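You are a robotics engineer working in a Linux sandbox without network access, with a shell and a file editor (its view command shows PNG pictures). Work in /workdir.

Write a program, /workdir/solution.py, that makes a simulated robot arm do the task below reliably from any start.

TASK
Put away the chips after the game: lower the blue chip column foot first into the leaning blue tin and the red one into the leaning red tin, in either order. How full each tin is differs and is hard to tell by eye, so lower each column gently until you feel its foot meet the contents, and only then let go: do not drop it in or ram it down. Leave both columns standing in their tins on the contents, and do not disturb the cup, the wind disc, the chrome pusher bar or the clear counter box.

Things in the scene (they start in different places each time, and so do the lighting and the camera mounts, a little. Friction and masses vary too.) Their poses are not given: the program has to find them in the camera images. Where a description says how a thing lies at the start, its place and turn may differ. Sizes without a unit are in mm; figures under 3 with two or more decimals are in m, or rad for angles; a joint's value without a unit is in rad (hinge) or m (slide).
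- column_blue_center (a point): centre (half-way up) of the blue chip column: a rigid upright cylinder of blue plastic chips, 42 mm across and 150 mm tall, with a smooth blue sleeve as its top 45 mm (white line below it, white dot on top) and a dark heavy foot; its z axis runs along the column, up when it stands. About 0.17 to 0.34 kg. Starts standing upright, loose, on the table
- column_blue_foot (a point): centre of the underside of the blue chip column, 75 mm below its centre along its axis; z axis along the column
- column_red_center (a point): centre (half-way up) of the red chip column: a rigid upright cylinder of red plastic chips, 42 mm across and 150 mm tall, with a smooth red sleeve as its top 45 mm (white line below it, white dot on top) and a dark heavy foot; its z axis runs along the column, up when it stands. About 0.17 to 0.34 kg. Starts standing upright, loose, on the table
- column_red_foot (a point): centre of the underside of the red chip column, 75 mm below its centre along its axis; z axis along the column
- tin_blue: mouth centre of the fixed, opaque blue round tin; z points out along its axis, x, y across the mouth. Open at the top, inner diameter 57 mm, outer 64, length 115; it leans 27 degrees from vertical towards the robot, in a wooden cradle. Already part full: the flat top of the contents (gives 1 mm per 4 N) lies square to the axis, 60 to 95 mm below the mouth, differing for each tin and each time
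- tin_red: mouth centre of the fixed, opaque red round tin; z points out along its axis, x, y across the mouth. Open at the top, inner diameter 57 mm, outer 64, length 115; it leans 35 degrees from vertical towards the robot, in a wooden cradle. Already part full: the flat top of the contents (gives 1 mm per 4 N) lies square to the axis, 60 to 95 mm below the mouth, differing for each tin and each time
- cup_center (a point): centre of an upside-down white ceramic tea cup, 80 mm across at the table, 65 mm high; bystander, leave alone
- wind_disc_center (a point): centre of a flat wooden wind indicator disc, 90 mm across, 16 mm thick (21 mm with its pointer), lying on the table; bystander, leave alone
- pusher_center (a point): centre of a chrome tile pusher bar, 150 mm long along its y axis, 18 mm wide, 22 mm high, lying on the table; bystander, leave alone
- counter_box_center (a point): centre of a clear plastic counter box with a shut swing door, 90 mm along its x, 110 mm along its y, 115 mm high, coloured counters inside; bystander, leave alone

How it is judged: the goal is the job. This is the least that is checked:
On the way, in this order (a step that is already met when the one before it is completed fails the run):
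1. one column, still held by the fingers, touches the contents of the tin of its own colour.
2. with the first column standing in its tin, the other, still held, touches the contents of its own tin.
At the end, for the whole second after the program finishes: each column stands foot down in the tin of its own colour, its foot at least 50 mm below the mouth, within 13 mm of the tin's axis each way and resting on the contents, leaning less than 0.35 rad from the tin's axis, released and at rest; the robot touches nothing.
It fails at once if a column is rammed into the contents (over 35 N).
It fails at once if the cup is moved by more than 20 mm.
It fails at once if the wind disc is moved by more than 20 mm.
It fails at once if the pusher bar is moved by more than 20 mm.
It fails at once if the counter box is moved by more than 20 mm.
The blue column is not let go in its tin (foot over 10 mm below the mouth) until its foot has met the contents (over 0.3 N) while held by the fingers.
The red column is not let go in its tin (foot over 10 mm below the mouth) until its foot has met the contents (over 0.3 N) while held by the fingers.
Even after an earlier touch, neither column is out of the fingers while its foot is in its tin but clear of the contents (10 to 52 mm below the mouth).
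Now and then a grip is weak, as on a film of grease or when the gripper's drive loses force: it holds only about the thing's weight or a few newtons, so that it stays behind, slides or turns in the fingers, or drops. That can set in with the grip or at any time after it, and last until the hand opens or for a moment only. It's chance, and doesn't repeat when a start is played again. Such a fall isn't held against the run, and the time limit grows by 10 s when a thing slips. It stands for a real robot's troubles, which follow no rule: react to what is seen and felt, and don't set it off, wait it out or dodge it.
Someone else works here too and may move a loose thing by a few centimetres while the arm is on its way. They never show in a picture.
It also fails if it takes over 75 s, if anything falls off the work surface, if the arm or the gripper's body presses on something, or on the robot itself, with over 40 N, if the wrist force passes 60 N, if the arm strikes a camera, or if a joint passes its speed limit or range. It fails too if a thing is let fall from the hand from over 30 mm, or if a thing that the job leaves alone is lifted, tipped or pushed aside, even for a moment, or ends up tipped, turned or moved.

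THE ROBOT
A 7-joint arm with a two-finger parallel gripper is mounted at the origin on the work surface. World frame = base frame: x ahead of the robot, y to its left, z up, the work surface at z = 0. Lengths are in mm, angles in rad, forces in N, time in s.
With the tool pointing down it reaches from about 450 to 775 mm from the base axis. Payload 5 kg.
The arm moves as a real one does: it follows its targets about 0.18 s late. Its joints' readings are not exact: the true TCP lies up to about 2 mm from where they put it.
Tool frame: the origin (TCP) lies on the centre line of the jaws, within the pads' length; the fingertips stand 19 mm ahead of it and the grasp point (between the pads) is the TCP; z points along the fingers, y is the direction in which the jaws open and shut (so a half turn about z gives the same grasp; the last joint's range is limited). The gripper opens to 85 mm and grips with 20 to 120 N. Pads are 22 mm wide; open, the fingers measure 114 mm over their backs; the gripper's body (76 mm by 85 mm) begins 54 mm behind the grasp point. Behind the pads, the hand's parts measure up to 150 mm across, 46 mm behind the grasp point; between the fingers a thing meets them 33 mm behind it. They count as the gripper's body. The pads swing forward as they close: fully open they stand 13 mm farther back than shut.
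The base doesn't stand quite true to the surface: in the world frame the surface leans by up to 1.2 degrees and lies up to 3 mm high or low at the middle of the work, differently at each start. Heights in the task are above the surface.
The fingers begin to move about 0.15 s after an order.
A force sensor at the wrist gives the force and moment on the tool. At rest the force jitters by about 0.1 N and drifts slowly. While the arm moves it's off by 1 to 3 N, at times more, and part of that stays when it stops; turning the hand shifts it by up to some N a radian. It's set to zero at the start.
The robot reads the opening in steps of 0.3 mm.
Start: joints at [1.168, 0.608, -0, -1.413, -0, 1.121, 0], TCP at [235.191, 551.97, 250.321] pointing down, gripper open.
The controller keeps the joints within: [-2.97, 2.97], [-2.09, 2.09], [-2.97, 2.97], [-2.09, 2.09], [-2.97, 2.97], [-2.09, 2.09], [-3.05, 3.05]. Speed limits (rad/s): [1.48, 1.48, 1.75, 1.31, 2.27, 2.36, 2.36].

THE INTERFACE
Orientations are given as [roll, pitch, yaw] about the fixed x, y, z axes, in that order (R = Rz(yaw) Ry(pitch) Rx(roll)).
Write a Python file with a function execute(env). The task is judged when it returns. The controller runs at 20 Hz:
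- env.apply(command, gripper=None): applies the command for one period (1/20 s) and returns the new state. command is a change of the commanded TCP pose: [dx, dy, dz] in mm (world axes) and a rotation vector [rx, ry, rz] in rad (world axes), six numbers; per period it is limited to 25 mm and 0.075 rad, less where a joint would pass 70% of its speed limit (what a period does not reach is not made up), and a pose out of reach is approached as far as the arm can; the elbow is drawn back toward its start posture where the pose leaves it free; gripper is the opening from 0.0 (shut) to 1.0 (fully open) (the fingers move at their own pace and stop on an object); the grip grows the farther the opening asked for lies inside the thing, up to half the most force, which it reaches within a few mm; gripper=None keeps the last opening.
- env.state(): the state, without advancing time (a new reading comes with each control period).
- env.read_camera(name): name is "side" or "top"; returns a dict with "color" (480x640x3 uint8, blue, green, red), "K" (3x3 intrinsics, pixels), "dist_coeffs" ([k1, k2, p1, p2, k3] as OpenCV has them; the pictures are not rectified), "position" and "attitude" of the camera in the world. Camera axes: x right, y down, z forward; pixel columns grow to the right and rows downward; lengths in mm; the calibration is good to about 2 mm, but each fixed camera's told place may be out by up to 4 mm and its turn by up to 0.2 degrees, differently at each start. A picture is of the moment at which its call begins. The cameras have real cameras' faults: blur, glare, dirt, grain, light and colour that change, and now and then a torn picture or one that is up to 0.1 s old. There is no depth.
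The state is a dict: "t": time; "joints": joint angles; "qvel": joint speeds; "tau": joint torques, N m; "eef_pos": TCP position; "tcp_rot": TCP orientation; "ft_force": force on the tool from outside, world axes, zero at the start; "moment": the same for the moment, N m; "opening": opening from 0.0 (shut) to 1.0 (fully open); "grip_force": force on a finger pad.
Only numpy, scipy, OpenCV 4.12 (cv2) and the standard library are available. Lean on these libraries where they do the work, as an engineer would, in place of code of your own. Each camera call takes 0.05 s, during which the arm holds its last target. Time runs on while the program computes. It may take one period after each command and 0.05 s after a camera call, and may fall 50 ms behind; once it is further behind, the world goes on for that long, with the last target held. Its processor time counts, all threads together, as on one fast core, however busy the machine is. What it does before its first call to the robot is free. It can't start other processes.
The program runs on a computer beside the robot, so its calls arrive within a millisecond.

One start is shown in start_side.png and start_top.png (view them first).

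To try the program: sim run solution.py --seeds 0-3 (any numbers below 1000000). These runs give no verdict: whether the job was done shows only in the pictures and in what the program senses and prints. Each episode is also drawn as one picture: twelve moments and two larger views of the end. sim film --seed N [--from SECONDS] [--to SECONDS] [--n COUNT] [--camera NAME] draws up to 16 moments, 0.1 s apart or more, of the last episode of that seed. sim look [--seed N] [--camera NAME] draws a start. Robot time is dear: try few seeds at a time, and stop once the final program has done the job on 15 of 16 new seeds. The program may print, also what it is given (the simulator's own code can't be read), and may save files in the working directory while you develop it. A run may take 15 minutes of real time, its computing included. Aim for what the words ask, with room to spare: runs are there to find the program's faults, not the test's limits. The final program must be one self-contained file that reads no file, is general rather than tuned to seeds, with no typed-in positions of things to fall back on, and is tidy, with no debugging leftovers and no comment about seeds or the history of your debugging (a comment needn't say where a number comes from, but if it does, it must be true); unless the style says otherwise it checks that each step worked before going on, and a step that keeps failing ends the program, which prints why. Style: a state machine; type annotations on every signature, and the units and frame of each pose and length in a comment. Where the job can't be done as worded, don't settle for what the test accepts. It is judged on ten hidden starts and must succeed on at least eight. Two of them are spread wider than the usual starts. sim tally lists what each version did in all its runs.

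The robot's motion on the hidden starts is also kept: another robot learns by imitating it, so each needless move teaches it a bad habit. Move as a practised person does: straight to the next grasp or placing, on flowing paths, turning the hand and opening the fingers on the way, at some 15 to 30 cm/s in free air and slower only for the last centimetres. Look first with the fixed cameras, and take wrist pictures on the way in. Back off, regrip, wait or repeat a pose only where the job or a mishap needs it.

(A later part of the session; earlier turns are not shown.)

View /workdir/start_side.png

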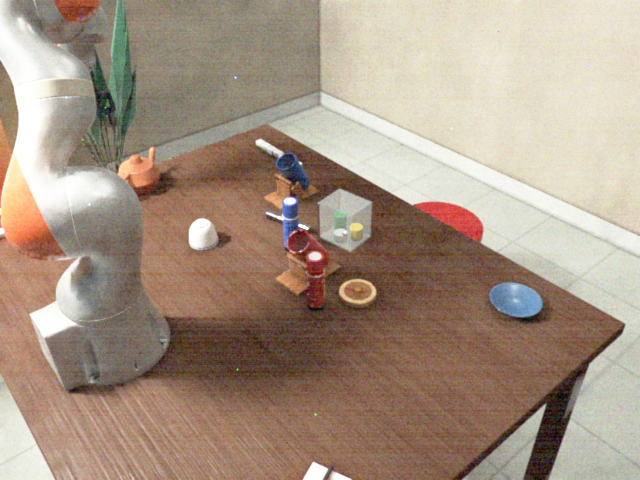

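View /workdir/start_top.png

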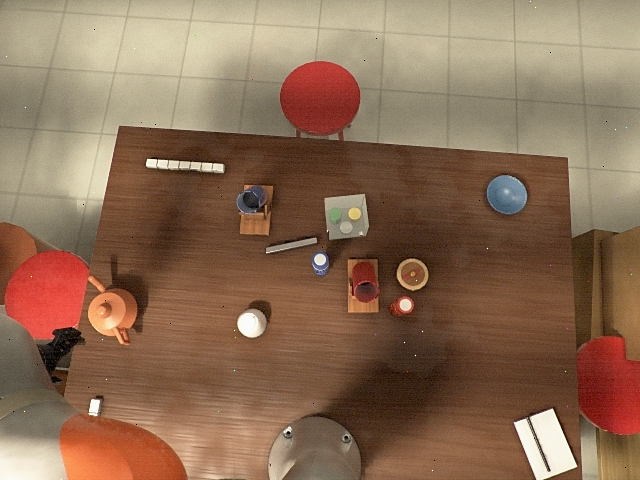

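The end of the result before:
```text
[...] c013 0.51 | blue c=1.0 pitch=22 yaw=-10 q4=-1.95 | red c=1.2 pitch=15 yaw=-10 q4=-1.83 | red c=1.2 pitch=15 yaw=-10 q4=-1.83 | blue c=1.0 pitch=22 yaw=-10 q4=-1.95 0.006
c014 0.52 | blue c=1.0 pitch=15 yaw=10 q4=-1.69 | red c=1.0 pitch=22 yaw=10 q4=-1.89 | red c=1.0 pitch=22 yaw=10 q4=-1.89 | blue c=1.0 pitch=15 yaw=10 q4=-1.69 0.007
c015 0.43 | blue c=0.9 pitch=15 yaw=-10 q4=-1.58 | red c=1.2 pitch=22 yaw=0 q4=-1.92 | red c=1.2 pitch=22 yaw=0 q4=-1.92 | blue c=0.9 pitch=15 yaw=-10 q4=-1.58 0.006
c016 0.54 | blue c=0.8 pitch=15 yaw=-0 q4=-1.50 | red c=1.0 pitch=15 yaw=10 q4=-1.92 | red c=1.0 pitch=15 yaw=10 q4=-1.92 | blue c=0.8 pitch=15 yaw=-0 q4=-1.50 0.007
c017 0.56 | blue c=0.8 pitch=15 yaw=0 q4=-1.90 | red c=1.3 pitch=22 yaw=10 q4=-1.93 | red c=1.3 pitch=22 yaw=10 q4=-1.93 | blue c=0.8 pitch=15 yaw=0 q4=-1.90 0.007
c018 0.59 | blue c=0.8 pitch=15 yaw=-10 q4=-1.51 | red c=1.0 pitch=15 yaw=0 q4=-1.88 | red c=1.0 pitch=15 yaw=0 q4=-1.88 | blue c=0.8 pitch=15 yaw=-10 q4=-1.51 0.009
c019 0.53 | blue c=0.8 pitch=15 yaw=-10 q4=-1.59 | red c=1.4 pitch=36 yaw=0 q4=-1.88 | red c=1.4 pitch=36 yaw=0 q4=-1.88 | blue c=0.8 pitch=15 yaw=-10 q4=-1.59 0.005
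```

```bash
cd /workdir; cat solution.py wrap.txt > dev.py; sim run dev.py --seeds 0-3; ls pics
```

```text
seed 0: ran (20.53 s, 0.28 s of it while the program computed)
  peaks (forces smoothed over 0.04 s; joint_speed as a share of its limit): {'wrist_N': 8.84, 'joint_speed': 0.44}
  printed:
    log 0
     0.00 SURVEY
    Scene(tins={'blue': Cylinder(top=array([707.9335679 , 117.16435337, 128.62271756]), axis=array([-0.44382549,  0.0955317 ,  0.89100652])), 'red': Cylinder(top=array([ 589.54242977, -240.62967428,  121.0423476 ]), axis=array([-0.56479607, -0.09997664,  0.81915204]))}, columns={'blue': Cylinder(top=array([455.68805189,  71.05438449, 150.98294344]), axis=array([ 0.00108525, -0.00896809,  0.9999592 ])), 'red': Cylinder(top=array([ 404.4667176 , -134.01956492,  149.1993374 ]), axis=array([ 0.00108525, -0.00896809,  0.9999592 ]))}, surface=array([ 0.84025182, -0.0010853 ,  0.00896845]), corrections={'top': array([-0.92059826,  0.21117403,  0.21246438,  0.16385454,  0.68234628,
           -0.31294781]), 'side': array([ 0.92089603, -0.21363418,  0.06173556, -0.44191336, -0.62693498,
           -0.50718583])}, placed=set())
     0.00 REACH
    blue 0.8891774663819406 Cylinder(top=array([-5.43519995e+00, -3.60995224e-15, -2.02844424e+01]), axis=array([-2.58819045e-01,  2.58772349e-19, -9.65925826e-01]))
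      1.88 d=289 [ 0.1 -0.1 -0. ] 1.17
      2.28 d=198 [ 0.  -0.2 -0. ] 1.17
      2.58 d=136 [ 0.1 -0.1 -0. ] 1.16
      2.88 d=86 [ 0.  -0.2 -0. ] 1.16
      3.28 d=52 [-0.1 -0.2 -0. ] 1.16
     3.93 GRIP
     4.43 CARRY
      lift [-0.9 -1.1 -1.4] -0.4 0.76
      held [-2.5 -0.8 -1.5] -0.4 0.71 [-3.5  1.5  0.5]
     6.58 INSERT
      touch at 58.345260327611214 [ -2.8  -0.5   4.2 -61.9 285.6 -23.7]
     9.28 RELEASE
     9.58 REACH
    red 1.1758064583947623 Cylinder(top=array([-5.43519995e+00,  8.09653746e-15, -2.02844424e+01]), axis=array([-2.58819045e-01,  4.26406832e-19, -9.65925826e-01]))
      10.63 d=297 [-0.2 -0.3 -0. ] 1.09
      11.08 d=193 [-0.2 -0.3 -0. ] 1.09
      11.38 d=130 [-0.2 -0.3 -0. ] 1.09
      11.63 d=88 [-0.1 -0.3 -0. ] 1.08
      11.98 d=51 [-0.2 -0.4 -0. ] 1.08
    12.58 GRIP
    13.08 CARRY
      lift [-0.5 -0.4  2.7] -0.7 0.71
      held [-2.  -1.6  1.4] -0.5 0.65 [-2.7  1.2 -2.7]
    15.18 INSERT
      touch at 65.48294972909453 [ -4.    0.9   5.2  51.  385.7  32.1]
    18.13 RELEASE
    18.43 FINISH
seed 1: ran (23.15 s, 0.3 s of it while the program computed)
  peaks (forces smoothed over 0.04 s; joint_speed as a share of its limit): {'wrist_N': 6.74, 'joint_speed': 0.49}
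  printed:
    log 0
     0.00 SURVEY
    Scene(tins={'blue': Cylinder(top=array([ 657.15091278, -275.66468257,  125.93265254]), axis=array([-0.43707032, -0.12278806,  0.89100652])), 'red': Cylinder(top=array([641.60850041, 317.20052616, 121.9686815 ]), axis=array([-0.57342825, -0.01303722,  0.81915204]))}, columns={'blue': Cylinder(top=array([ 483.1630834 , -163.03858164,  150.51992858]), axis=array([ 1.16076244e-02, -5.99769166e-04,  9.99932449e-01])), 'red': Cylinder(top=array([552.53389516, 160.54693332, 149.90873358]), axis=array([ 1.16076244e-02, -5.99769166e-04,  9.99932449e-01]))}, surface=array([ 6.22647519e+00, -1.16084086e-02,  5.99809684e-04]), corrections={'top': array([ 0.64955986, -1.45802408,  0.63584543, -1.61780854, -0.81231999,
           -0.55877967]), 'side': array([-0.63746442,  1.45734046,  0.40397108,  1.66375783, -0.14251636,
            1.68517483])}, placed=set())
     0.00 REACH
    red 1.110466831107573 Cylinder(top=array([-5.43519995e+00,  1.22582106e-14, -2.02844424e+01]), axis=array([-2.58819045e-01, -1.04060351e-19, -9.65925826e-01]))
      1.80 d=292 [ 0.5  0.1 -0. ] 1.02
      2.25 d=188 [ 0.6 -0.  -0. ] 1.01
      2.50 d=137 [ 0.4 -0.1 -0. ] 1.0
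      2.80 d=87 [ 0.2 -0.5 -0. ] 0.97
      3.20 d=53 [ 0.6  0.  -0. ] 1.0
     3.85 GRIP
     4.35 CARRY
      lift [-0.  -0.2 -2.2] -1.5 0.71
      held [-0.9 -0.5 -4.8] -0.6 0.61 [-3.8  0.4  3.3]
     6.45 INSERT
      touch at 64.3858999985731 [  -3.4   -0.5    5.2 -195.3  245.2 -102.5]
     9.70 RELEASE
    10.00 REACH
    blue 1.0122182372243325 Cylinder(top=array([-5.43519995e+00,  1.43602893e-14, -2.02844424e+01]), axis=array([-2.58819045e-01,  1.82391347e-19, -9.65925826e-01]))
      11.50 d=287 [ 0.4  0.7 -0. ] 1.07
      11.90 d=196 [ 0.5  0.8 -0. ] 1.07
      12.20 d=134 [ 0.4  0.7 -0. ] 1.07
      12.50 d=84 [ 0.5  0.9 -0. ] 1.06
      12.85 d=50 [-0.1  0.3  0. ] 1.01
    13.45 GRIP
    13.95 CARRY
      lift [-1.2 -2.5  1.9] 0.3 0.71
      held [-2.2 -2.9 -0.3] 1.1 0.52 [-0.4  2.9  1.2]
    16.00 INSERT
      touch at 92.6143746582347 [-1.800e+00 -2.000e-01  5.200e+00  8.340e+01  2.803e+02  3.810e+01]
    20.80 RELEASE
    21.10 FINISH
seed 2: ran (21.93 s, 0.28 s of it while the program computed)
  peaks (forces smoothed over 0.04 s; joint_speed as a share of its limit): {'wrist_N': 8.0, 'joint_speed': 0.52}; upsets: ['column_blue was moved 19 mm at 3.5 s']
  printed:
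    log 0
     0.00 SURVEY
    Scene(tins={'blue': Cylinder(top=array([669.10762623, 156.34853672, 130.2524649 ]), axis=array([-0.4526186 ,  0.03526722,  0.89100652])), 'red': Cylinder(top=array([ 621.54999298, -106.95737229,  122.42889673]), axis=array([-0.5650035 ,  0.09879762,  0.81915204]))}, columns={'blue': Cylinder(top=array([521.52256184, -80.42572308, 149.10577157]), axis=array([-0.00627711, -0.01148762,  0.99991431])), 'red': Cylinder(top=array([492.42880927,  64.98691012, 150.59371989]), axis=array([-0.00627711, -0.01148762,  0.99991431]))}, surface=array([-3.24418321,  0.00627765,  0.01148861]), corrections={'top': array([-0.44543665,  0.96183622,  0.08154594,  0.88942418,  0.35926701,
            0.2768076 ]), 'side': array([ 0.45072966, -0.95215378, -0.92350927, -1.90912132,  0.53188879,
           -1.04869542])}, placed=set())
     0.00 REACH
    blue 0.8610381816357646 Cylinder(top=array([-5.43519995e+00,  4.91489824e-15, -2.02844424e+01]), axis=array([-2.58819045e-01, -3.64424010e-19, -9.65925826e-01]))
      2.48 d=291 [-0.6 -0.7 -0. ] 1.14
      2.88 d=200 [-0.5 -0.7 -0. ] 1.14
      3.18 d=138 [-0.6 -0.7 -0. ] 1.13
      3.48 d=87 [14.  -8.2 -0. ] 0.97
     3.48 REACH
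    blue 0.8610381816357646 Cylinder(top=array([-5.43519995e+00,  4.91489824e-15, -2.02844424e+01]), axis=array([-2.58819045e-01, -3.64424010e-19, -9.65925826e-01]))
      3.58 d=80 [ 1.6 -1.3 -0. ] 1.1
      4.13 d=54 [ 1.3 -1.7 -0. ] 1.09
     4.83 GRIP
     5.33 CARRY
      lift [1.3 0.7 4.5] 0.3 0.76
      held [ 0.4  0.2 -2.2] -0.3 0.7 [-0.8 -0.1  1.8]
     7.73 INSERT
      touch at 66.14812367752992 [  -2.1   -0.4    3.5 -135.2  300.8  -61.2]
    10.93 RELEASE
    11.23 REACH
    red 0.8702984718197676 Cylinder(top=array([-5.43519995e+00,  7.34196973e-17, -2.02844424e+01]), axis=array([-2.58819045e-01, -7.25310220e-19, -9.65925826e-01]))
      11.28 d=184 [-0.2 -0.5 -0. ] 1.0
      12.23 d=139 [-0.1 -0.5 -0. ] 1.0
      12.53 d=86 [-0.1 -0.5 -0. ] 0.99
      12.83 d=53 [-0.  -0.5 -0. ] 0.99
    13.48 GRIP
    13.98 CARRY
      lift [-1.5 -0.5  1.9] 0.5 0.65
      held [-2.7 -0.4 -1.5] 0.3 0.71 [-2.2  0.8  1. ]
    16.03 INSERT
      touch at 70.67521597716139 [-3.600e+00  2.000e-01  4.500e+00 -5.300e+00  3.804e+02 -2.860e+01]
    19.53 RELEASE
    19.83 FINISH
seed 3: ran (22.88 s, 0.23 s of it while the program computed)
  peaks (forces smoothed over 0.04 s; joint_speed as a share of its limit): {'wrist_N': 10.07, 'joint_speed': 0.41}; upsets: ['column_blue was moved 25 mm at 2.3 s']
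  printed:
    log 0
     0.00 SURVEY
    Scene(tins={'blue': Cylinder(top=array([ 541.55357061, -210.44021643,  126.58043582]), axis=array([-0.45332352, -0.02460005,  0.89100652])), 'red': Cylinder(top=array([646.2311119 ,  82.31251917, 123.89085545]), axis=array([-0.56627008,  0.09125858,  0.81915204]))}, columns={'blue': Cylinder(top=array([538.39171747,  54.11104503, 149.7989759 ]), axis=array([-0.00938498, -0.00282811,  0.99995196])), 'red': Cylinder(top=array([435.60687645, -86.28966885, 148.43720872]), axis=array([-0.00938498, -0.00282811,  0.99995196]))}, surface=array([-5.40710018e+00,  9.38542831e-03,  2.82824366e-03]), corrections={'top': array([-0.29433071, -0.41448518,  0.06757075, -0.31588849,  0.23277626,
            0.52092052]), 'side': array([ 0.28662531,  0.41215061,  0.75227787,  0.68018778, -0.273948  ,
           -0.55833438])}, placed=set())
     0.00 REACH
    blue 0.9144257560130153 Cylinder(top=array([-5.43519995e+00, -3.41243456e-16, -2.02844424e+01]), axis=array([-2.58819045e-01,  4.64669133e-20, -9.65925826e-01]))
      2.03 d=289 [-1.1 -1.4 -0. ] 0.88
      2.43 d=198 [-13.2  19.2  -0.1] 0.97
     2.43 REACH
    blue 0.9144257560130153 Cylinder(top=array([-5.43519995e+00,  6.76418390e-15, -2.02844424e+01]), axis=array([-2.58819045e-01,  4.64669133e-20, -9.65925826e-01]))
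      2.53 d=155 [-0.  0. -0.] 0.96
      2.63 d=139 [-0.1 -0.1 -0. ] 0.96
      2.98 d=89 [-0.1 -0.1 -0. ] 0.94
      3.38 d=53 [-0.4  0.  -0. ] 0.9
     4.03 GRIP
     4.53 CARRY
      lift [0.7 0.9 0.5] 0.5 0.53
      held [-2.9 -1.7 -1.4] 1.6 0.62 [0.5 1.7 2.7]
     7.08 INSERT
      touch at 88.43735164630026 [ -3.3   0.7   6.2  88.2 370.   26.4]
    11.68 RELEASE
    11.98 REACH
    red 1.0314287872785728 Cylinder(top=array([-5.43519995e+00,  8.18068209e-15, -2.02844424e+01]), axis=array([-2.58819045e-01, -1.06402594e-19, -9.65925826e-01]))
      12.03 d=157 [-0.3 -0.6 -0. ] 1.08
      12.88 d=136 [-0.4 -0.8 -0. ] 1.08
      13.18 d=87 [-0.3 -0.8 -0. ] 1.08
      13.48 d=55 [-0.4 -0.7 -0. ] 1.08
    14.13 GRIP
    14.63 CARRY
      lift [1.8 0.9 4.4] -0.2 0.68
      held [0.5 0.6 1.1] 0.3 0.7 [ 1.4 -0.9 -0.3]
    16.88 INSERT
      touch at 76.522137874622 [ -4.   -0.3   6.1 -48.2   1.3 -38.8]
    20.53 RELEASE
    20.83 FINISH
seed 0 drawn, picture: /workdir/pics/film_24_0.png
seed 1 drawn, picture: /workdir/pics/film_24_1.png
seed 2 drawn, picture: /workdir/pics/film_24_2.png
seed 3 drawn, picture: /workdir/pics/film_24_3.png
4 run
f1.png
f2.png
film_24_0.png
film_24_1.png
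film_24_2.png
film_24_3.png
m_side0.png
m_side10.png
m_top0.png
m_top10.png
o0.png
o20.png
o40.png
o60.png
```

View /workdir/pics/film_24_0.png

```bash
cd /workdir; python3 -c "import matplotlib" ; cat > lg.py <<'E'
import pickle,sys,numpy as np
from scipy.spatial.transform import Rotation as Ro
np.set_printoptions(precision=1,suppress=True,linewidth=220,formatter={'float':lambda x:f'{x:6.1f}'})
log,pics=pickle.load(open(f'data/r{int(sys.argv[1]):03d}.pkl','rb'))
a,b=float(sys.argv[2]),float(sys.argv[3]); st=int(sys.argv[4]) if len(sys.argv)>4 else 1
p=log[0][2]['eef_pos'].copy()
for i,(c,g,s) in enumerate(log):
    p=p+c[:3]
    if a<=s['t']<=b and i%st==0: print(f"{s['t']:5.2f}",s['eef_pos'],p-s['eef_pos'],'F',s['ft_force'],'M',s['moment']*1000,f"g{g:.2f} o{s['opening']*85:.1f} gf{s['grip_force']:.0f}")
E
python3 lg.py 0 3.3 10.2
```

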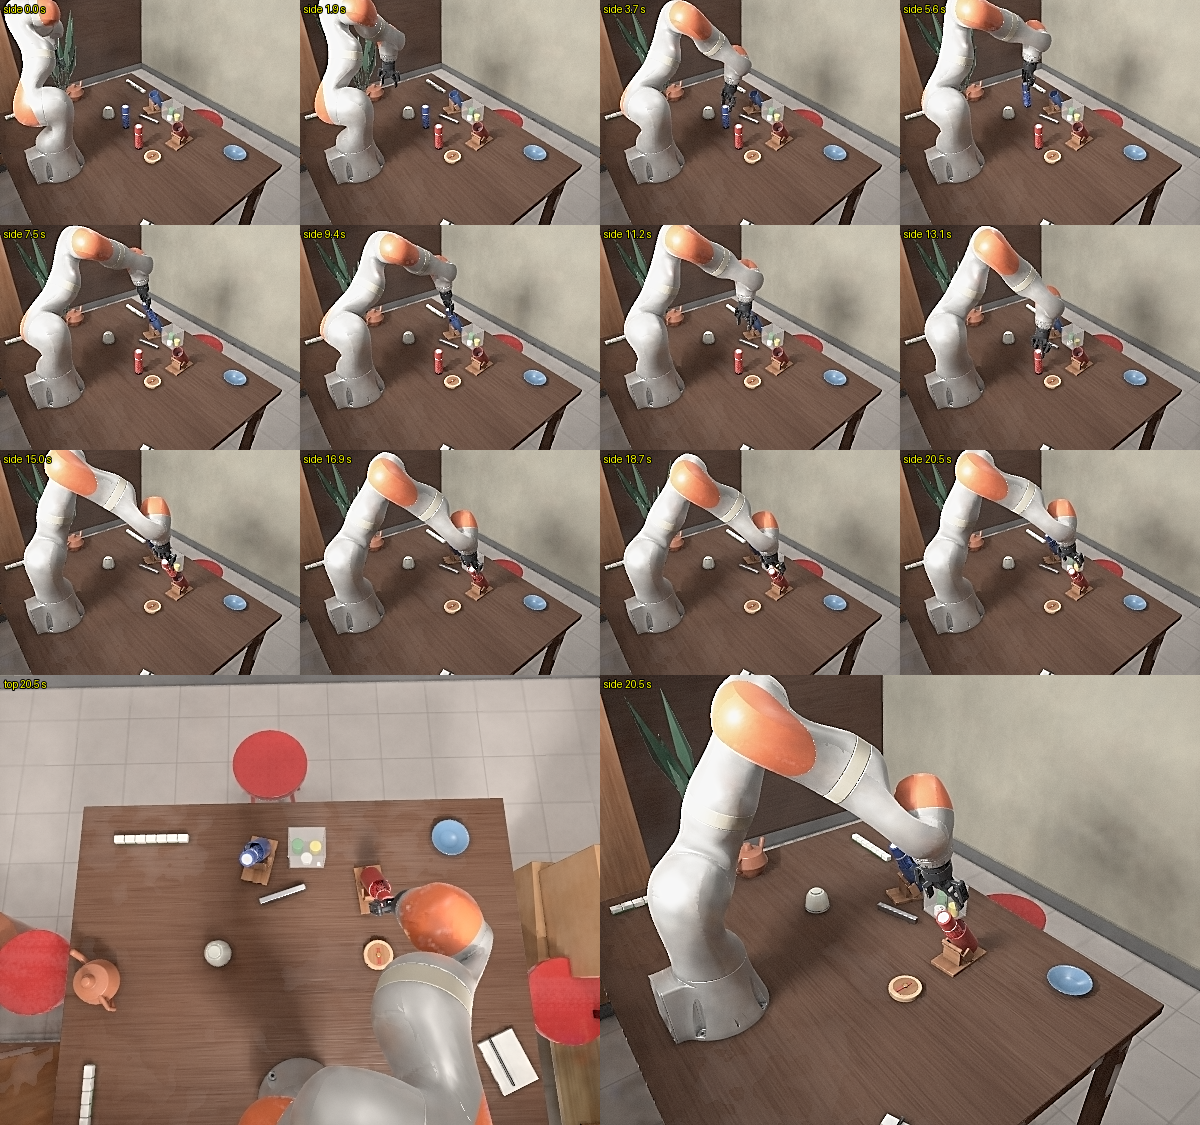

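```text
 3.30 [ 563.2  161.8  171.9] [  -2.5   -1.3  -13.1] F [  -0.7    0.0   -0.6] M [ -13.0 -308.3    1.8] g1.00 o84.9 gf0
 3.35 [ 562.7  161.3  168.2] [  -3.5   -0.8  -14.7] F [  -1.1   -0.6    0.1] M [  -3.0 -298.3    1.3] g1.00 o84.9 gf0
 3.40 [ 561.9  161.0  164.2] [  -4.1   -0.4  -16.0] F [  -0.1   -0.5    0.8] M [  -8.1 -299.3    0.7] g1.00 o84.9 gf0
 3.45 [ 560.8  160.8  159.8] [  -4.4   -0.3  -16.3] F [  -0.4    0.4    1.0] M [   0.0 -301.5    3.8] g1.00 o84.9 gf0
 3.50 [ 559.6  160.7  155.1] [  -4.4   -0.2  -15.7] F [  -0.6    0.4   -0.7] M [   4.7 -292.4    8.3] g1.00 o84.9 gf0
 3.55 [ 558.4  160.6  150.5] [  -4.1   -0.1  -14.5] F [  -0.5    0.7   -0.7] M [   6.2 -294.9    0.6] g1.00 o84.9 gf0
 3.60 [ 557.2  160.6  146.1] [  -3.6   -0.0  -12.8] F [  -0.4   -0.1   -1.3] M [   2.9 -295.1    2.7] g1.00 o84.9 gf0
 3.65 [ 556.0  160.6  142.1] [  -3.1   -0.0  -10.9] F [  -0.7    0.2   -1.2] M [  -0.5 -295.8    0.5] g1.00 o84.9 gf0
 3.70 [ 555.1  160.5  138.7] [  -2.5   -0.0   -8.9] F [  -0.7   -0.1   -1.3] M [   8.5 -289.7   -1.8] g1.00 o84.9 gf0
 3.75 [ 554.2  160.5  135.8] [  -1.9    0.0   -6.8] F [   0.5    0.5   -0.7] M [   3.6 -288.7    6.5] g1.00 o84.9 gf0
 3.80 [ 553.6  160.6  133.5] [  -1.3   -0.0   -4.6] F [  -0.1    0.5   -0.5] M [   5.6 -298.4    6.0] g1.00 o84.9 gf0
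 3.85 [ 553.1  160.5  131.8] [  -0.8    0.0   -2.9] F [  -0.4    0.6   -0.8] M [   1.0 -295.1    5.7] g1.00 o84.9 gf0
 3.90 [ 552.8  160.5  130.7] [  -0.4    0.0   -1.8] F [  -1.0    0.3    0.0] M [   0.0 -297.9    2.7] g0.00 o84.9 gf0
 3.95 [ 552.6  160.5  130.0] [  -0.3    0.0   -1.1] F [  -0.7    0.1   -0.3] M [   5.2 -298.8    5.9] g0.00 o84.9 gf0
 4.00 [ 552.5  160.5  129.6] [  -0.1   -0.0   -0.7] F [  -0.7    0.4   -0.0] M [   1.8 -288.2    2.4] g0.00 o84.9 gf0
 4.05 [ 552.4  160.6  129.3] [  -0.1   -0.0   -0.4] F [  -0.7    0.5    0.1] M [   5.4 -299.5   -1.7] g0.00 o79.5 gf0
 4.10 [ 552.3  160.6  129.1] [  -0.0   -0.0   -0.2] F [  -0.8    0.5   -0.2] M [   4.1 -291.1    8.3] g0.00 o72.8 gf0
 4.15 [ 552.3  160.6  129.0] [  -0.0   -0.0   -0.1] F [  -0.4    0.3   -0.0] M [   5.6 -293.6    4.2] g0.00 o65.9 gf0
 4.20 [ 552.3  160.6  129.0] [   0.0   -0.0   -0.1] F [  -0.6    0.3   -0.0] M [   3.0 -295.2    2.0] g0.00 o58.9 gf0
 4.25 [ 552.3  160.6  129.0] [   0.0   -0.0   -0.0] F [  -0.6    0.3   -0.1] M [  14.0 -294.2    0.9] g0.00 o51.4 gf0
 4.30 [ 552.3  160.5  129.0] [   0.0    0.0   -0.0] F [  -0.6   -0.1    0.7] M [-148.0 -281.5   32.9] g0.00 o43.6 gf0
 4.35 [ 552.4  160.5  129.1] [  -0.0    0.0   -0.2] F [  -0.7    0.6    5.0] M [  63.0  -51.5   13.6] g0.00 o40.7 gf59
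 4.40 [ 552.4  160.5  129.1] [  -0.0    0.0    1.1] F [  -0.9   -0.2    4.6] M [ -59.3  -56.5   29.3] g0.00 o40.7 gf60
 4.45 [ 552.3  160.5  129.2] [   0.0    0.0    3.4] F [  -1.0    0.4   -1.7] M [  90.7 -359.1   -8.2] g0.00 o40.7 gf60
 4.50 [ 552.2  160.5  129.8] [   0.1    0.0    6.6] F [  -0.6    0.4   -3.0] M [   5.3 -429.7   -3.8] g0.00 o40.7 gf60
 4.55 [ 552.2  160.5  131.2] [   0.1    0.0   10.3] F [   0.1    0.5   -3.2] M [  10.4 -433.3    7.5] g0.00 o40.7 gf60
 4.60 [ 552.2  160.5  133.5] [   0.1    0.0   14.1] F [  -0.1   -0.1   -2.9] M [   3.5 -442.4   -3.8] g0.00 o40.7 gf60
 4.65 [ 552.2  160.5  137.0] [   0.1    0.0   18.2] F [   0.2   -0.5   -3.3] M [   5.8 -439.9   -6.6] g0.00 o40.7 gf60
 4.70 [ 552.2  160.6  141.6] [   0.1   -0.0   22.3] F [   0.1   -0.7   -4.5] M [  11.1 -442.5    3.4] g0.00 o40.7 gf60
 4.75 [ 552.2  160.6  147.4] [   0.1   -0.0   26.6] F [   0.0    0.4   -3.0] M [   5.6 -442.1   -0.9] g0.00 o40.7 gf60
 4.85 [ 552.4  160.6  160.9] [  -0.1   -0.1   23.0] F [   0.3    0.1   -1.6] M [   5.1 -440.4   -7.6] g0.00 o40.7 gf60
 4.90 [ 552.4  160.6  167.2] [  -0.1   -0.1   26.7] F [  -0.8    0.5   -3.5] M [  14.5 -434.4    5.5] g0.00 o40.7 gf60
 4.95 [ 552.4  160.6  174.3] [  -0.0   -0.1   29.6] F [  -1.3   -0.8   -4.0] M [   6.0 -433.7   -1.3] g0.00 o40.7 gf60
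 5.00 [ 552.4  160.6  182.3] [  -0.1   -0.1   31.6] F [  -1.5   -0.5   -2.5] M [  10.0 -426.8   -0.7] g0.00 o40.7 gf60
 5.05 [ 552.4  160.7  191.1] [  -0.1   -0.1   32.8] F [  -1.8   -0.1   -3.2] M [  11.0 -425.8    4.4] g0.00 o40.7 gf60
 5.10 [ 552.5  160.7  200.4] [  -0.2   -0.1   33.5] F [  -0.2    0.9   -2.9] M [   9.9 -436.6    8.7] g0.00 o40.7 gf60
 5.15 [ 552.5  160.7  209.9] [  -0.2   -0.1   34.0] F [  -0.5   -0.3   -2.2] M [   8.2 -423.4    5.4] g0.00 o40.7 gf60
 5.20 [ 552.6  160.7  219.6] [  -0.3    0.6   33.6] F [  -0.8    0.4   -2.4] M [   1.1 -424.0    9.6] g0.00 o40.7 gf60
 5.25 [ 552.6  160.8  229.3] [  -0.5    2.7   31.8] F [  -0.4    0.7   -4.0] M [ -18.9 -414.5    5.2] g0.00 o40.7 gf60
 5.30 [ 552.6  161.4  238.7] [  -0.8    5.8   28.9] F [  -0.7   -1.1   -1.5] M [ -38.8 -416.6   12.1] g0.00 o40.7 gf60
 5.35 [ 552.5  162.6  247.5] [  -1.2    9.9   25.3] F [  -0.3   -2.4   -1.6] M [ -72.9 -404.9   16.5] g0.00 o40.7 gf60
 5.40 [ 552.4  164.8  255.3] [  -1.7   14.5   21.2] F [  -0.3   -1.9   -2.2] M [ -87.9 -402.8   27.6] g0.00 o40.7 gf61
 5.45 [ 552.0  168.3  261.9] [  -2.1   19.5   16.8] F [   0.6   -1.3   -2.0] M [ -94.1 -356.0   18.5] g0.00 o40.7 gf61
 5.50 [ 551.7  173.1  267.4] [  -2.6   24.6   12.3] F [  -0.0   -2.1   -1.2] M [ -96.5 -329.3   18.6] g0.00 o40.7 gf61
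 5.55 [ 551.2  179.4  271.5] [  -3.1   29.8    7.7] F [   1.3   -1.7   -0.5] M [ -95.5 -286.8   11.3] g0.00 o40.7 gf61
 5.60 [ 550.6  187.1  274.2] [  -3.5   34.3    3.7] F [  -0.0   -0.1   -2.1] M [ -94.3 -226.2   15.9] g0.00 o40.7 gf61
 5.65 [ 549.9  196.2  275.7] [  -3.9   37.6    1.1] F [   1.2   -0.7   -2.9] M [ -67.0 -164.6   13.7] g0.00 o40.7 gf61
 5.70 [ 549.1  206.4  276.1] [  -4.2   39.8   -0.6] F [  -1.0   -1.2   -2.7] M [ -35.3  -97.4   -6.8] g0.00 o40.7 gf61
 5.75 [ 548.2  217.4  275.8] [  -4.4   41.2   -1.5] F [  -0.0    2.0   -2.7] M [ -21.0  -13.6    1.5] g0.00 o40.7 gf61
 5.80 [ 547.3  228.9  275.1] [  -4.5   42.0   -2.0] F [  -0.1   -0.1   -2.7] M [  -8.6   76.8   -4.8] g0.00 o40.7 gf61
 5.85 [ 546.3  240.6  274.2] [  -4.3   41.2   -2.5] F [  -0.8    0.0   -2.5] M [  16.7  162.6  -11.2] g0.00 o40.7 gf61
 5.90 [ 545.4  252.2  273.1] [  -3.7   38.9   -3.1] F [  -2.2    1.3   -2.6] M [  55.4  258.6    0.8] g0.00 o40.7 gf61
 5.95 [ 544.6  263.5  271.9] [  -2.7   35.5   -3.8] F [  -2.8    1.2   -3.2] M [  77.4  350.2   14.7] g0.00 o40.7 gf61
 6.00 [ 543.9  274.0  270.6] [  -1.5   31.3   -4.6] F [  -2.8   -0.4   -1.7] M [  91.1  427.6    5.9] g0.00 o40.7 gf61
 6.05 [ 543.4  283.4  269.2] [  -0.2   26.6   -5.4] F [  -1.0    0.1   -1.2] M [ 101.6  497.2   19.1] g0.00 o40.7 gf61
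 6.10 [ 543.3  291.6  267.5] [   1.3   21.6   -6.4] F [  -2.2    1.9   -2.5] M [ 105.5  566.4   25.2] g0.00 o40.7 gf61
 6.15 [ 543.5  298.5  265.7] [   2.8   16.3   -7.3] F [  -1.4    1.9   -2.6] M [ 102.4  601.4   33.5] g0.00 o40.7 gf61
 6.20 [ 544.0  304.0  263.6] [   4.3   11.1   -8.3] F [  -2.6    2.5   -2.0] M [ 100.7  635.3   34.0] g0.00 o40.7 gf61
 6.25 [ 545.0  308.0  261.3] [   5.5    7.1   -9.0] F [  -1.8    2.2   -1.9] M [  89.0  669.6   34.5] g0.00 o40.7 gf61
 6.30 [ 546.4  310.8  258.8] [   6.3    4.4   -9.6] F [  -1.3    1.0   -3.1] M [  64.0  672.6   27.7] g0.00 o40.7 gf61
 6.35 [ 548.0  312.5  256.0] [   6.8    2.7   -9.9] F [  -2.0    0.4   -3.1] M [  40.2  675.6   12.1] g0.00 o40.7 gf61
 6.40 [ 549.8  313.5  253.2] [   6.9    1.7   -9.8] F [  -1.3    1.4   -2.0] M [  14.4  670.6   10.5] g0.00 o40.7 gf61
 6.45 [ 551.8  314.1  250.3] [   6.7    1.2   -9.5] F [  -0.4    0.2   -3.1] M [  -1.4  664.1    1.6] g0.00 o40.7 gf61
 6.55 [ 555.3  314.8  245.1] [   5.8    0.0   -5.8] F [  -0.8    1.3   -2.7] M [  -1.3  684.7   12.0] g0.00 o40.7 gf61
 6.60 [ 556.8  314.9  243.2] [   5.8   -0.0   -6.0] F [  -0.9    0.4   -3.2] M [  -1.7  693.8    0.5] g0.00 o40.7 gf61
 6.65 [ 558.4  315.0  241.4] [   5.4   -0.0   -6.1] F [  -0.8    0.0   -2.4] M [ -10.2  670.0    7.4] g0.00 o40.7 gf61
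 6.70 [ 560.0  315.0  239.7] [   4.9    0.0   -5.9] F [  -1.8   -1.0   -2.2] M [ -12.7  660.9   -1.9] g0.00 o40.7 gf61
 6.75 [ 561.5  314.9  237.9] [   4.4    0.0   -5.4] F [  -0.5    0.0   -2.5] M [ -11.9  663.7   -3.6] g0.00 o40.7 gf61
 6.80 [ 562.8  314.9  236.2] [   3.9    0.1   -4.9] F [  -0.8    0.6   -3.6] M [ -10.4  666.4    0.9] g0.00 o40.7 gf61
 6.85 [ 564.0  314.9  234.7] [   3.5    0.1   -4.5] F [  -0.8    0.8   -3.3] M [ -13.3  673.5    7.5] g0.00 o40.7 gf61
 6.90 [ 565.0  314.9  233.3] [   3.3    0.1   -4.2] F [  -0.7    0.1   -3.2] M [  -9.0  675.9    0.7] g0.00 o40.7 gf61
 6.95 [ 566.0  314.9  232.0] [   3.1    0.1   -4.1] F [  -1.3    0.5   -2.3] M [ -11.0  669.8    2.9] g0.00 o40.7 gf61
 7.00 [ 566.9  314.9  230.7] [   3.1    0.1   -4.1] F [  -0.6    0.1   -2.4] M [  -7.9  676.4   -1.6] g0.00 o40.7 gf61
 7.05 [ 567.7  315.0  229.5] [   3.2    0.1   -4.2] F [  -0.3   -0.1   -3.0] M [  -9.1  678.4   -3.7] g0.00 o40.7 gf61
 7.10 [ 568.6  315.0  228.2] [   3.4    0.1   -4.5] F [  -1.4    0.2   -2.4] M [  -7.2  669.4   -5.0] g0.00 o40.7 gf61
 7.15 [ 569.5  315.0  226.9] [   3.7    0.1   -4.9] F [  -1.2    0.9   -2.4] M [  -7.1  682.9    0.6] g0.00 o40.7 gf61
 7.20 [ 570.5  315.1  225.5] [   3.9    0.1   -5.3] F [  -1.5    0.1   -2.7] M [ -12.1  674.6   -4.7] g0.00 o40.7 gf61
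 7.25 [ 571.6  315.1  224.0] [   4.2    0.1   -5.7] F [  -1.4   -0.0   -2.6] M [ -11.2  678.2   -5.9] g0.00 o40.7 gf61
 7.30 [ 572.7  315.1  222.4] [   4.6    0.1   -6.2] F [  -1.2   -0.5   -2.9] M [  -8.7  677.8   -2.3] g0.00 o40.7 gf61
 7.35 [ 574.0  315.1  220.6] [   4.9    0.1   -6.7] F [  -1.7   -0.4   -2.2] M [ -10.2  675.9   -7.3] g0.00 o40.7 gf61
 7.40 [ 575.3  315.2  218.7] [   5.1    0.1   -7.0] F [  -1.0   -0.3   -2.4] M [ -12.6  681.4    0.1] g0.00 o40.7 gf61
 7.45 [ 576.7  315.2  216.7] [   5.3    0.1   -7.3] F [  -0.9    0.4   -2.0] M [ -11.0  677.8    0.5] g0.00 o40.7 gf61
 7.50 [ 578.2  315.2  214.6] [   5.4    0.1   -7.4] F [  -1.0    0.1   -1.8] M [ -10.3  677.4   -1.7] g0.00 o40.7 gf61
 7.55 [ 579.7  315.3  212.5] [   5.5    0.1   -7.5] F [  -1.3   -0.4   -2.6] M [  -5.1  681.7    2.1] g0.00 o40.7 gf61
 7.60 [ 581.2  315.3  210.3] [   5.5    0.1   -7.6] F [  -0.9    0.3   -2.9] M [  -8.5  680.9   -1.0] g0.00 o40.7 gf61
 7.65 [ 582.8  315.3  208.1] [   5.5    0.1   -7.6] F [  -1.0   -0.6   -2.4] M [ -13.2  677.8   -7.1] g0.00 o40.7 gf61
 7.70 [ 584.3  315.4  205.8] [   5.6    0.2   -7.6] F [  -0.9   -0.2   -2.3] M [ -16.2  674.4    2.4] g0.00 o40.7 gf61
 7.75 [ 585.9  315.4  203.6] [   5.5    0.1   -7.5] F [  -1.0   -0.8   -1.6] M [ -12.5  673.6   -0.4] g0.00 o40.7 gf61
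 7.80 [ 587.5  315.4  201.4] [   5.3    0.1   -7.3] F [  -1.4   -0.0   -1.7] M [  -4.7  676.5    5.0] g0.00 o40.7 gf61
 7.85 [ 589.0  315.5  199.2] [   5.0    0.1   -6.8] F [  -1.4    0.8   -2.8] M [ -11.7  668.5    0.3] g0.00 o40.7 gf61
 7.90 [ 590.4  315.5  197.1] [   4.6    0.1   -6.3] F [  -1.0    0.1   -2.6] M [ -10.2  674.2   -7.3] g0.00 o40.7 gf61
 7.95 [ 591.8  315.5  195.1] [   4.2    0.1   -5.7] F [   0.1    0.0   -2.1] M [ -13.3  672.0   -7.5] g0.00 o40.7 gf61
 8.00 [ 593.0  315.5  193.4] [   3.8    0.1   -5.1] F [  -0.9    0.4   -2.2] M [ -11.7  666.7    4.4] g0.00 o40.7 gf61
 8.05 [ 594.1  315.6  191.7] [   3.3    0.1   -4.4] F [  -1.4    0.8   -3.1] M [  -9.8  675.1   -5.9] g0.00 o40.7 gf61
 8.10 [ 595.1  315.6  190.3] [   2.9    0.1   -3.7] F [  -1.1    0.3   -2.3] M [  -5.9  672.0   -5.8] g0.00 o40.7 gf61
 8.15 [ 596.0  315.6  189.1] [   2.5    0.1   -3.1] F [  -0.4    0.1   -2.4] M [ -14.4  669.2    8.9] g0.00 o40.7 gf61
 8.20 [ 596.7  315.6  188.0] [   2.2    0.1   -2.8] F [  -0.6    0.9   -3.0] M [ -11.4  667.1    1.1] g0.00 o40.7 gf61
 8.25 [ 597.4  315.6  187.1] [   2.0    0.1   -2.5] F [  -1.4    0.5   -2.8] M [  -7.9  669.8    2.0] g0.00 o40.7 gf61
 8.30 [ 597.9  315.7  186.3] [   1.9    0.1   -2.3] F [  -1.3    0.3   -2.1] M [  -8.6  671.7   -6.0] g0.00 o40.7 gf61
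 8.35 [ 598.5  315.7  185.6] [   1.8    0.1   -2.2] F [  -1.2   -0.1   -2.6] M [ -10.8  684.4   -2.6] g0.00 o40.7 gf61
 8.40 [ 599.0  315.7  184.8] [   1.8    0.1   -2.2] F [  -0.7    0.2   -2.4] M [  -8.5  677.6    3.8] g0.00 o40.7 gf61
 8.45 [ 599.5  315.7  184.2] [   1.8    0.1   -2.2] F [  -0.6    0.3   -3.0] M [ -16.8  683.2    1.5] g0.00 o40.7 gf61
 8.50 [ 599.9  315.7  183.5] [   1.8    0.1   -2.1] F [  -0.7    0.2   -2.5] M [ -12.1  671.6    4.0] g0.00 o40.7 gf61
 8.55 [ 600.4  315.7  182.8] [   1.8    0.1   -2.1] F [  -1.1    0.5   -2.3] M [ -13.6  669.0    4.1] g0.00 o40.7 gf61
 8.60 [ 600.9  315.7  182.1] [   1.7    0.1   -2.1] F [  -1.2    0.7   -2.8] M [  -6.8  673.3   -3.2] g0.00 o40.7 gf61
 8.65 [ 601.3  315.7  181.5] [   1.7    0.1   -2.1] F [  -1.2    0.3   -2.6] M [ -11.2  671.8   -3.7] g0.00 o40.7 gf61
 8.70 [ 601.8  315.7  180.8] [   1.7    0.1   -2.1] F [  -1.0    0.1   -2.8] M [ -16.0  674.8   -1.5] g0.00 o40.7 gf61
 8.75 [ 602.2  315.8  180.2] [   1.7    0.1   -2.1] F [  -0.7    0.3   -2.5] M [ -13.0  676.3   -0.6] g0.00 o40.7 gf61
 8.80 [ 602.7  315.8  179.5] [   1.7    0.1   -2.1] F [  -0.9    0.3   -2.7] M [  -9.7  675.4    4.0] g0.00 o40.7 gf61
 8.85 [ 603.2  315.8  178.9] [   1.7    0.1   -2.1] F [  -0.9    0.0   -2.3] M [ -12.3  672.2   -0.1] g0.00 o40.7 gf61
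 8.90 [ 603.6  315.8  178.2] [   1.7    0.1   -2.1] F [  -1.3   -0.0   -2.6] M [  -7.8  669.3   -3.1] g0.00 o40.7 gf61
 8.95 [ 604.1  315.8  177.6] [   1.7    0.1   -2.1] F [  -1.2    0.3   -2.9] M [ -10.9  683.4   -3.3] g0.00 o40.7 gf61
 9.00 [ 604.5  315.8  176.9] [   1.7    0.1   -2.1] F [  -1.0    0.1   -2.8] M [ -10.1  673.9   -6.1] g0.00 o40.7 gf61
 9.05 [ 605.0  315.8  176.3] [   1.7    0.1   -2.1] F [  -0.4    0.2   -2.9] M [ -17.1  673.6    2.0] g0.00 o40.7 gf61
 9.10 [ 605.5  315.8  175.6] [   1.7    0.1   -2.1] F [  -0.9   -0.2   -2.7] M [  -9.8  672.4   -2.3] g0.00 o40.7 gf61
 9.15 [ 605.9  315.8  174.9] [   1.7    0.1   -2.1] F [  -0.7   -0.1   -2.1] M [  -7.4  676.1   -4.7] g0.00 o40.7 gf61
 9.20 [ 606.4  315.9  174.3] [   1.7    0.1   -2.1] F [  -0.6    0.2   -2.1] M [ -11.1  670.5   -9.6] g0.00 o40.7 gf61
 9.25 [ 606.8  315.9  173.6] [   1.7    0.1   -2.1] F [  -0.5    0.4   -2.4] M [ -13.5  671.1   -5.4] g0.00 o40.7 gf61
 9.30 [ 607.3  315.9  173.0] [   1.7    0.1   -2.1] F [  -0.9    0.8   -2.3] M [ -21.3  689.8   -0.5] g0.00 o40.7 gf61
 9.35 [ 607.7  315.9  172.3] [   1.8    0.1   -2.1] F [  -2.7   -0.1    0.1] M [-116.5  794.8  -45.6] g0.00 o40.7 gf61
 9.40 [ 608.2  315.9  171.7] [   1.8    0.1   -2.2] F [  -4.2   -0.1    1.9] M [-206.2  917.1  -99.5] g0.00 o40.7 gf61
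 9.45 [ 608.6  315.9  171.2] [  -0.4   -0.0    0.6] F [  -5.1   -0.4    4.2] M [-283.3 1011.4 -148.3] g0.00 o40.7 gf62
 9.50 [ 608.7  315.9  170.9] [  -0.5   -0.0    0.8] F [  -5.2   -0.5    4.8] M [-272.1 1019.6 -145.9] g0.00 o40.7 gf62
 9.55 [ 608.5  316.0  171.1] [  -0.3   -0.1    0.6] F [  -4.9   -0.0    4.6] M [-221.4  996.0 -113.3] g0.00 o40.7 gf62
 9.60 [ 608.4  316.0  171.3] [  -0.2   -0.1    0.4] F [  -4.6    0.1    4.0] M [-189.8  966.5  -86.2] g0.00 o40.7 gf62
 9.65 [ 608.3  316.0  171.5] [  -0.1   -0.1    0.3] F [  -4.1   -0.2    3.4] M [-156.7  921.0  -85.0] g0.00 o40.7 gf62
 9.70 [ 608.2  316.0  171.6] [   0.0   -0.1    0.2] F [  -3.9    0.1    3.1] M [-125.4  894.2  -67.9] g0.00 o40.7 gf62
 9.75 [ 608.2  316.0  171.6] [   0.1   -0.1    0.1] F [  -3.7    0.2    3.0] M [-108.4  876.4  -53.5] g1.00 o40.7 gf62
 9.80 [ 608.1  316.0  171.7] [   0.1   -0.1    0.1] F [  -3.9    0.1    2.9] M [ -79.5  857.2  -38.7] g1.00 o40.7 gf61
 9.85 [ 608.1  316.0  171.7] [   0.1   -0.1    0.0] F [  -3.9    0.3    2.6] M [ -56.5  846.4  -30.4] g1.00 o40.7 gf61
 9.90 [ 608.2  316.0  171.7] [   0.1   -0.1   -0.0] F [  -1.1    0.1    0.2] M [ -10.7  379.4   -3.7] g1.00 o46.6 gf0
 9.95 [ 608.2  315.9  171.7] [   0.0   -0.0   -0.0] F [  -1.1    0.2    0.0] M [ -10.4  375.8   -5.2] g1.00 o53.8 gf0
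10.00 [ 608.2  315.9  171.7] [   0.0   -0.0    0.0] F [  -1.0    0.2   -0.1] M [  -9.5  377.8   -4.0] g1.00 o61.0 gf0
10.05 [ 608.2  315.9  171.7] [  -0.4   -0.0    1.2] F [  -0.9    0.4    0.0] M [  -2.8  383.7   -1.4] g1.00 o68.3 gf0
10.10 [ 608.1  315.9  171.9] [  -1.2   -0.0    3.4] F [  -0.7    0.2   -0.6] M [ -10.1  374.8   -0.1] g1.00 o75.0 gf0
10.15 [ 607.8  315.9  172.5] [  -2.2   -0.0    6.2] F [  -0.4    0.1   -0.1] M [  -3.7  377.0   -3.2] g1.00 o81.7 gf0
10.20 [ 607.3  315.8  173.9] [  -3.4   -0.0    9.6] F [  -0.1    0.3   -0.4] M [ -10.7  385.7    5.2] g1.00 o84.9 gf0
Traceback (most recent call last):
  File "<string>", line 1, in <module>
    import matplotlib
ModuleNotFoundError: No module named 'matplotlib'
```

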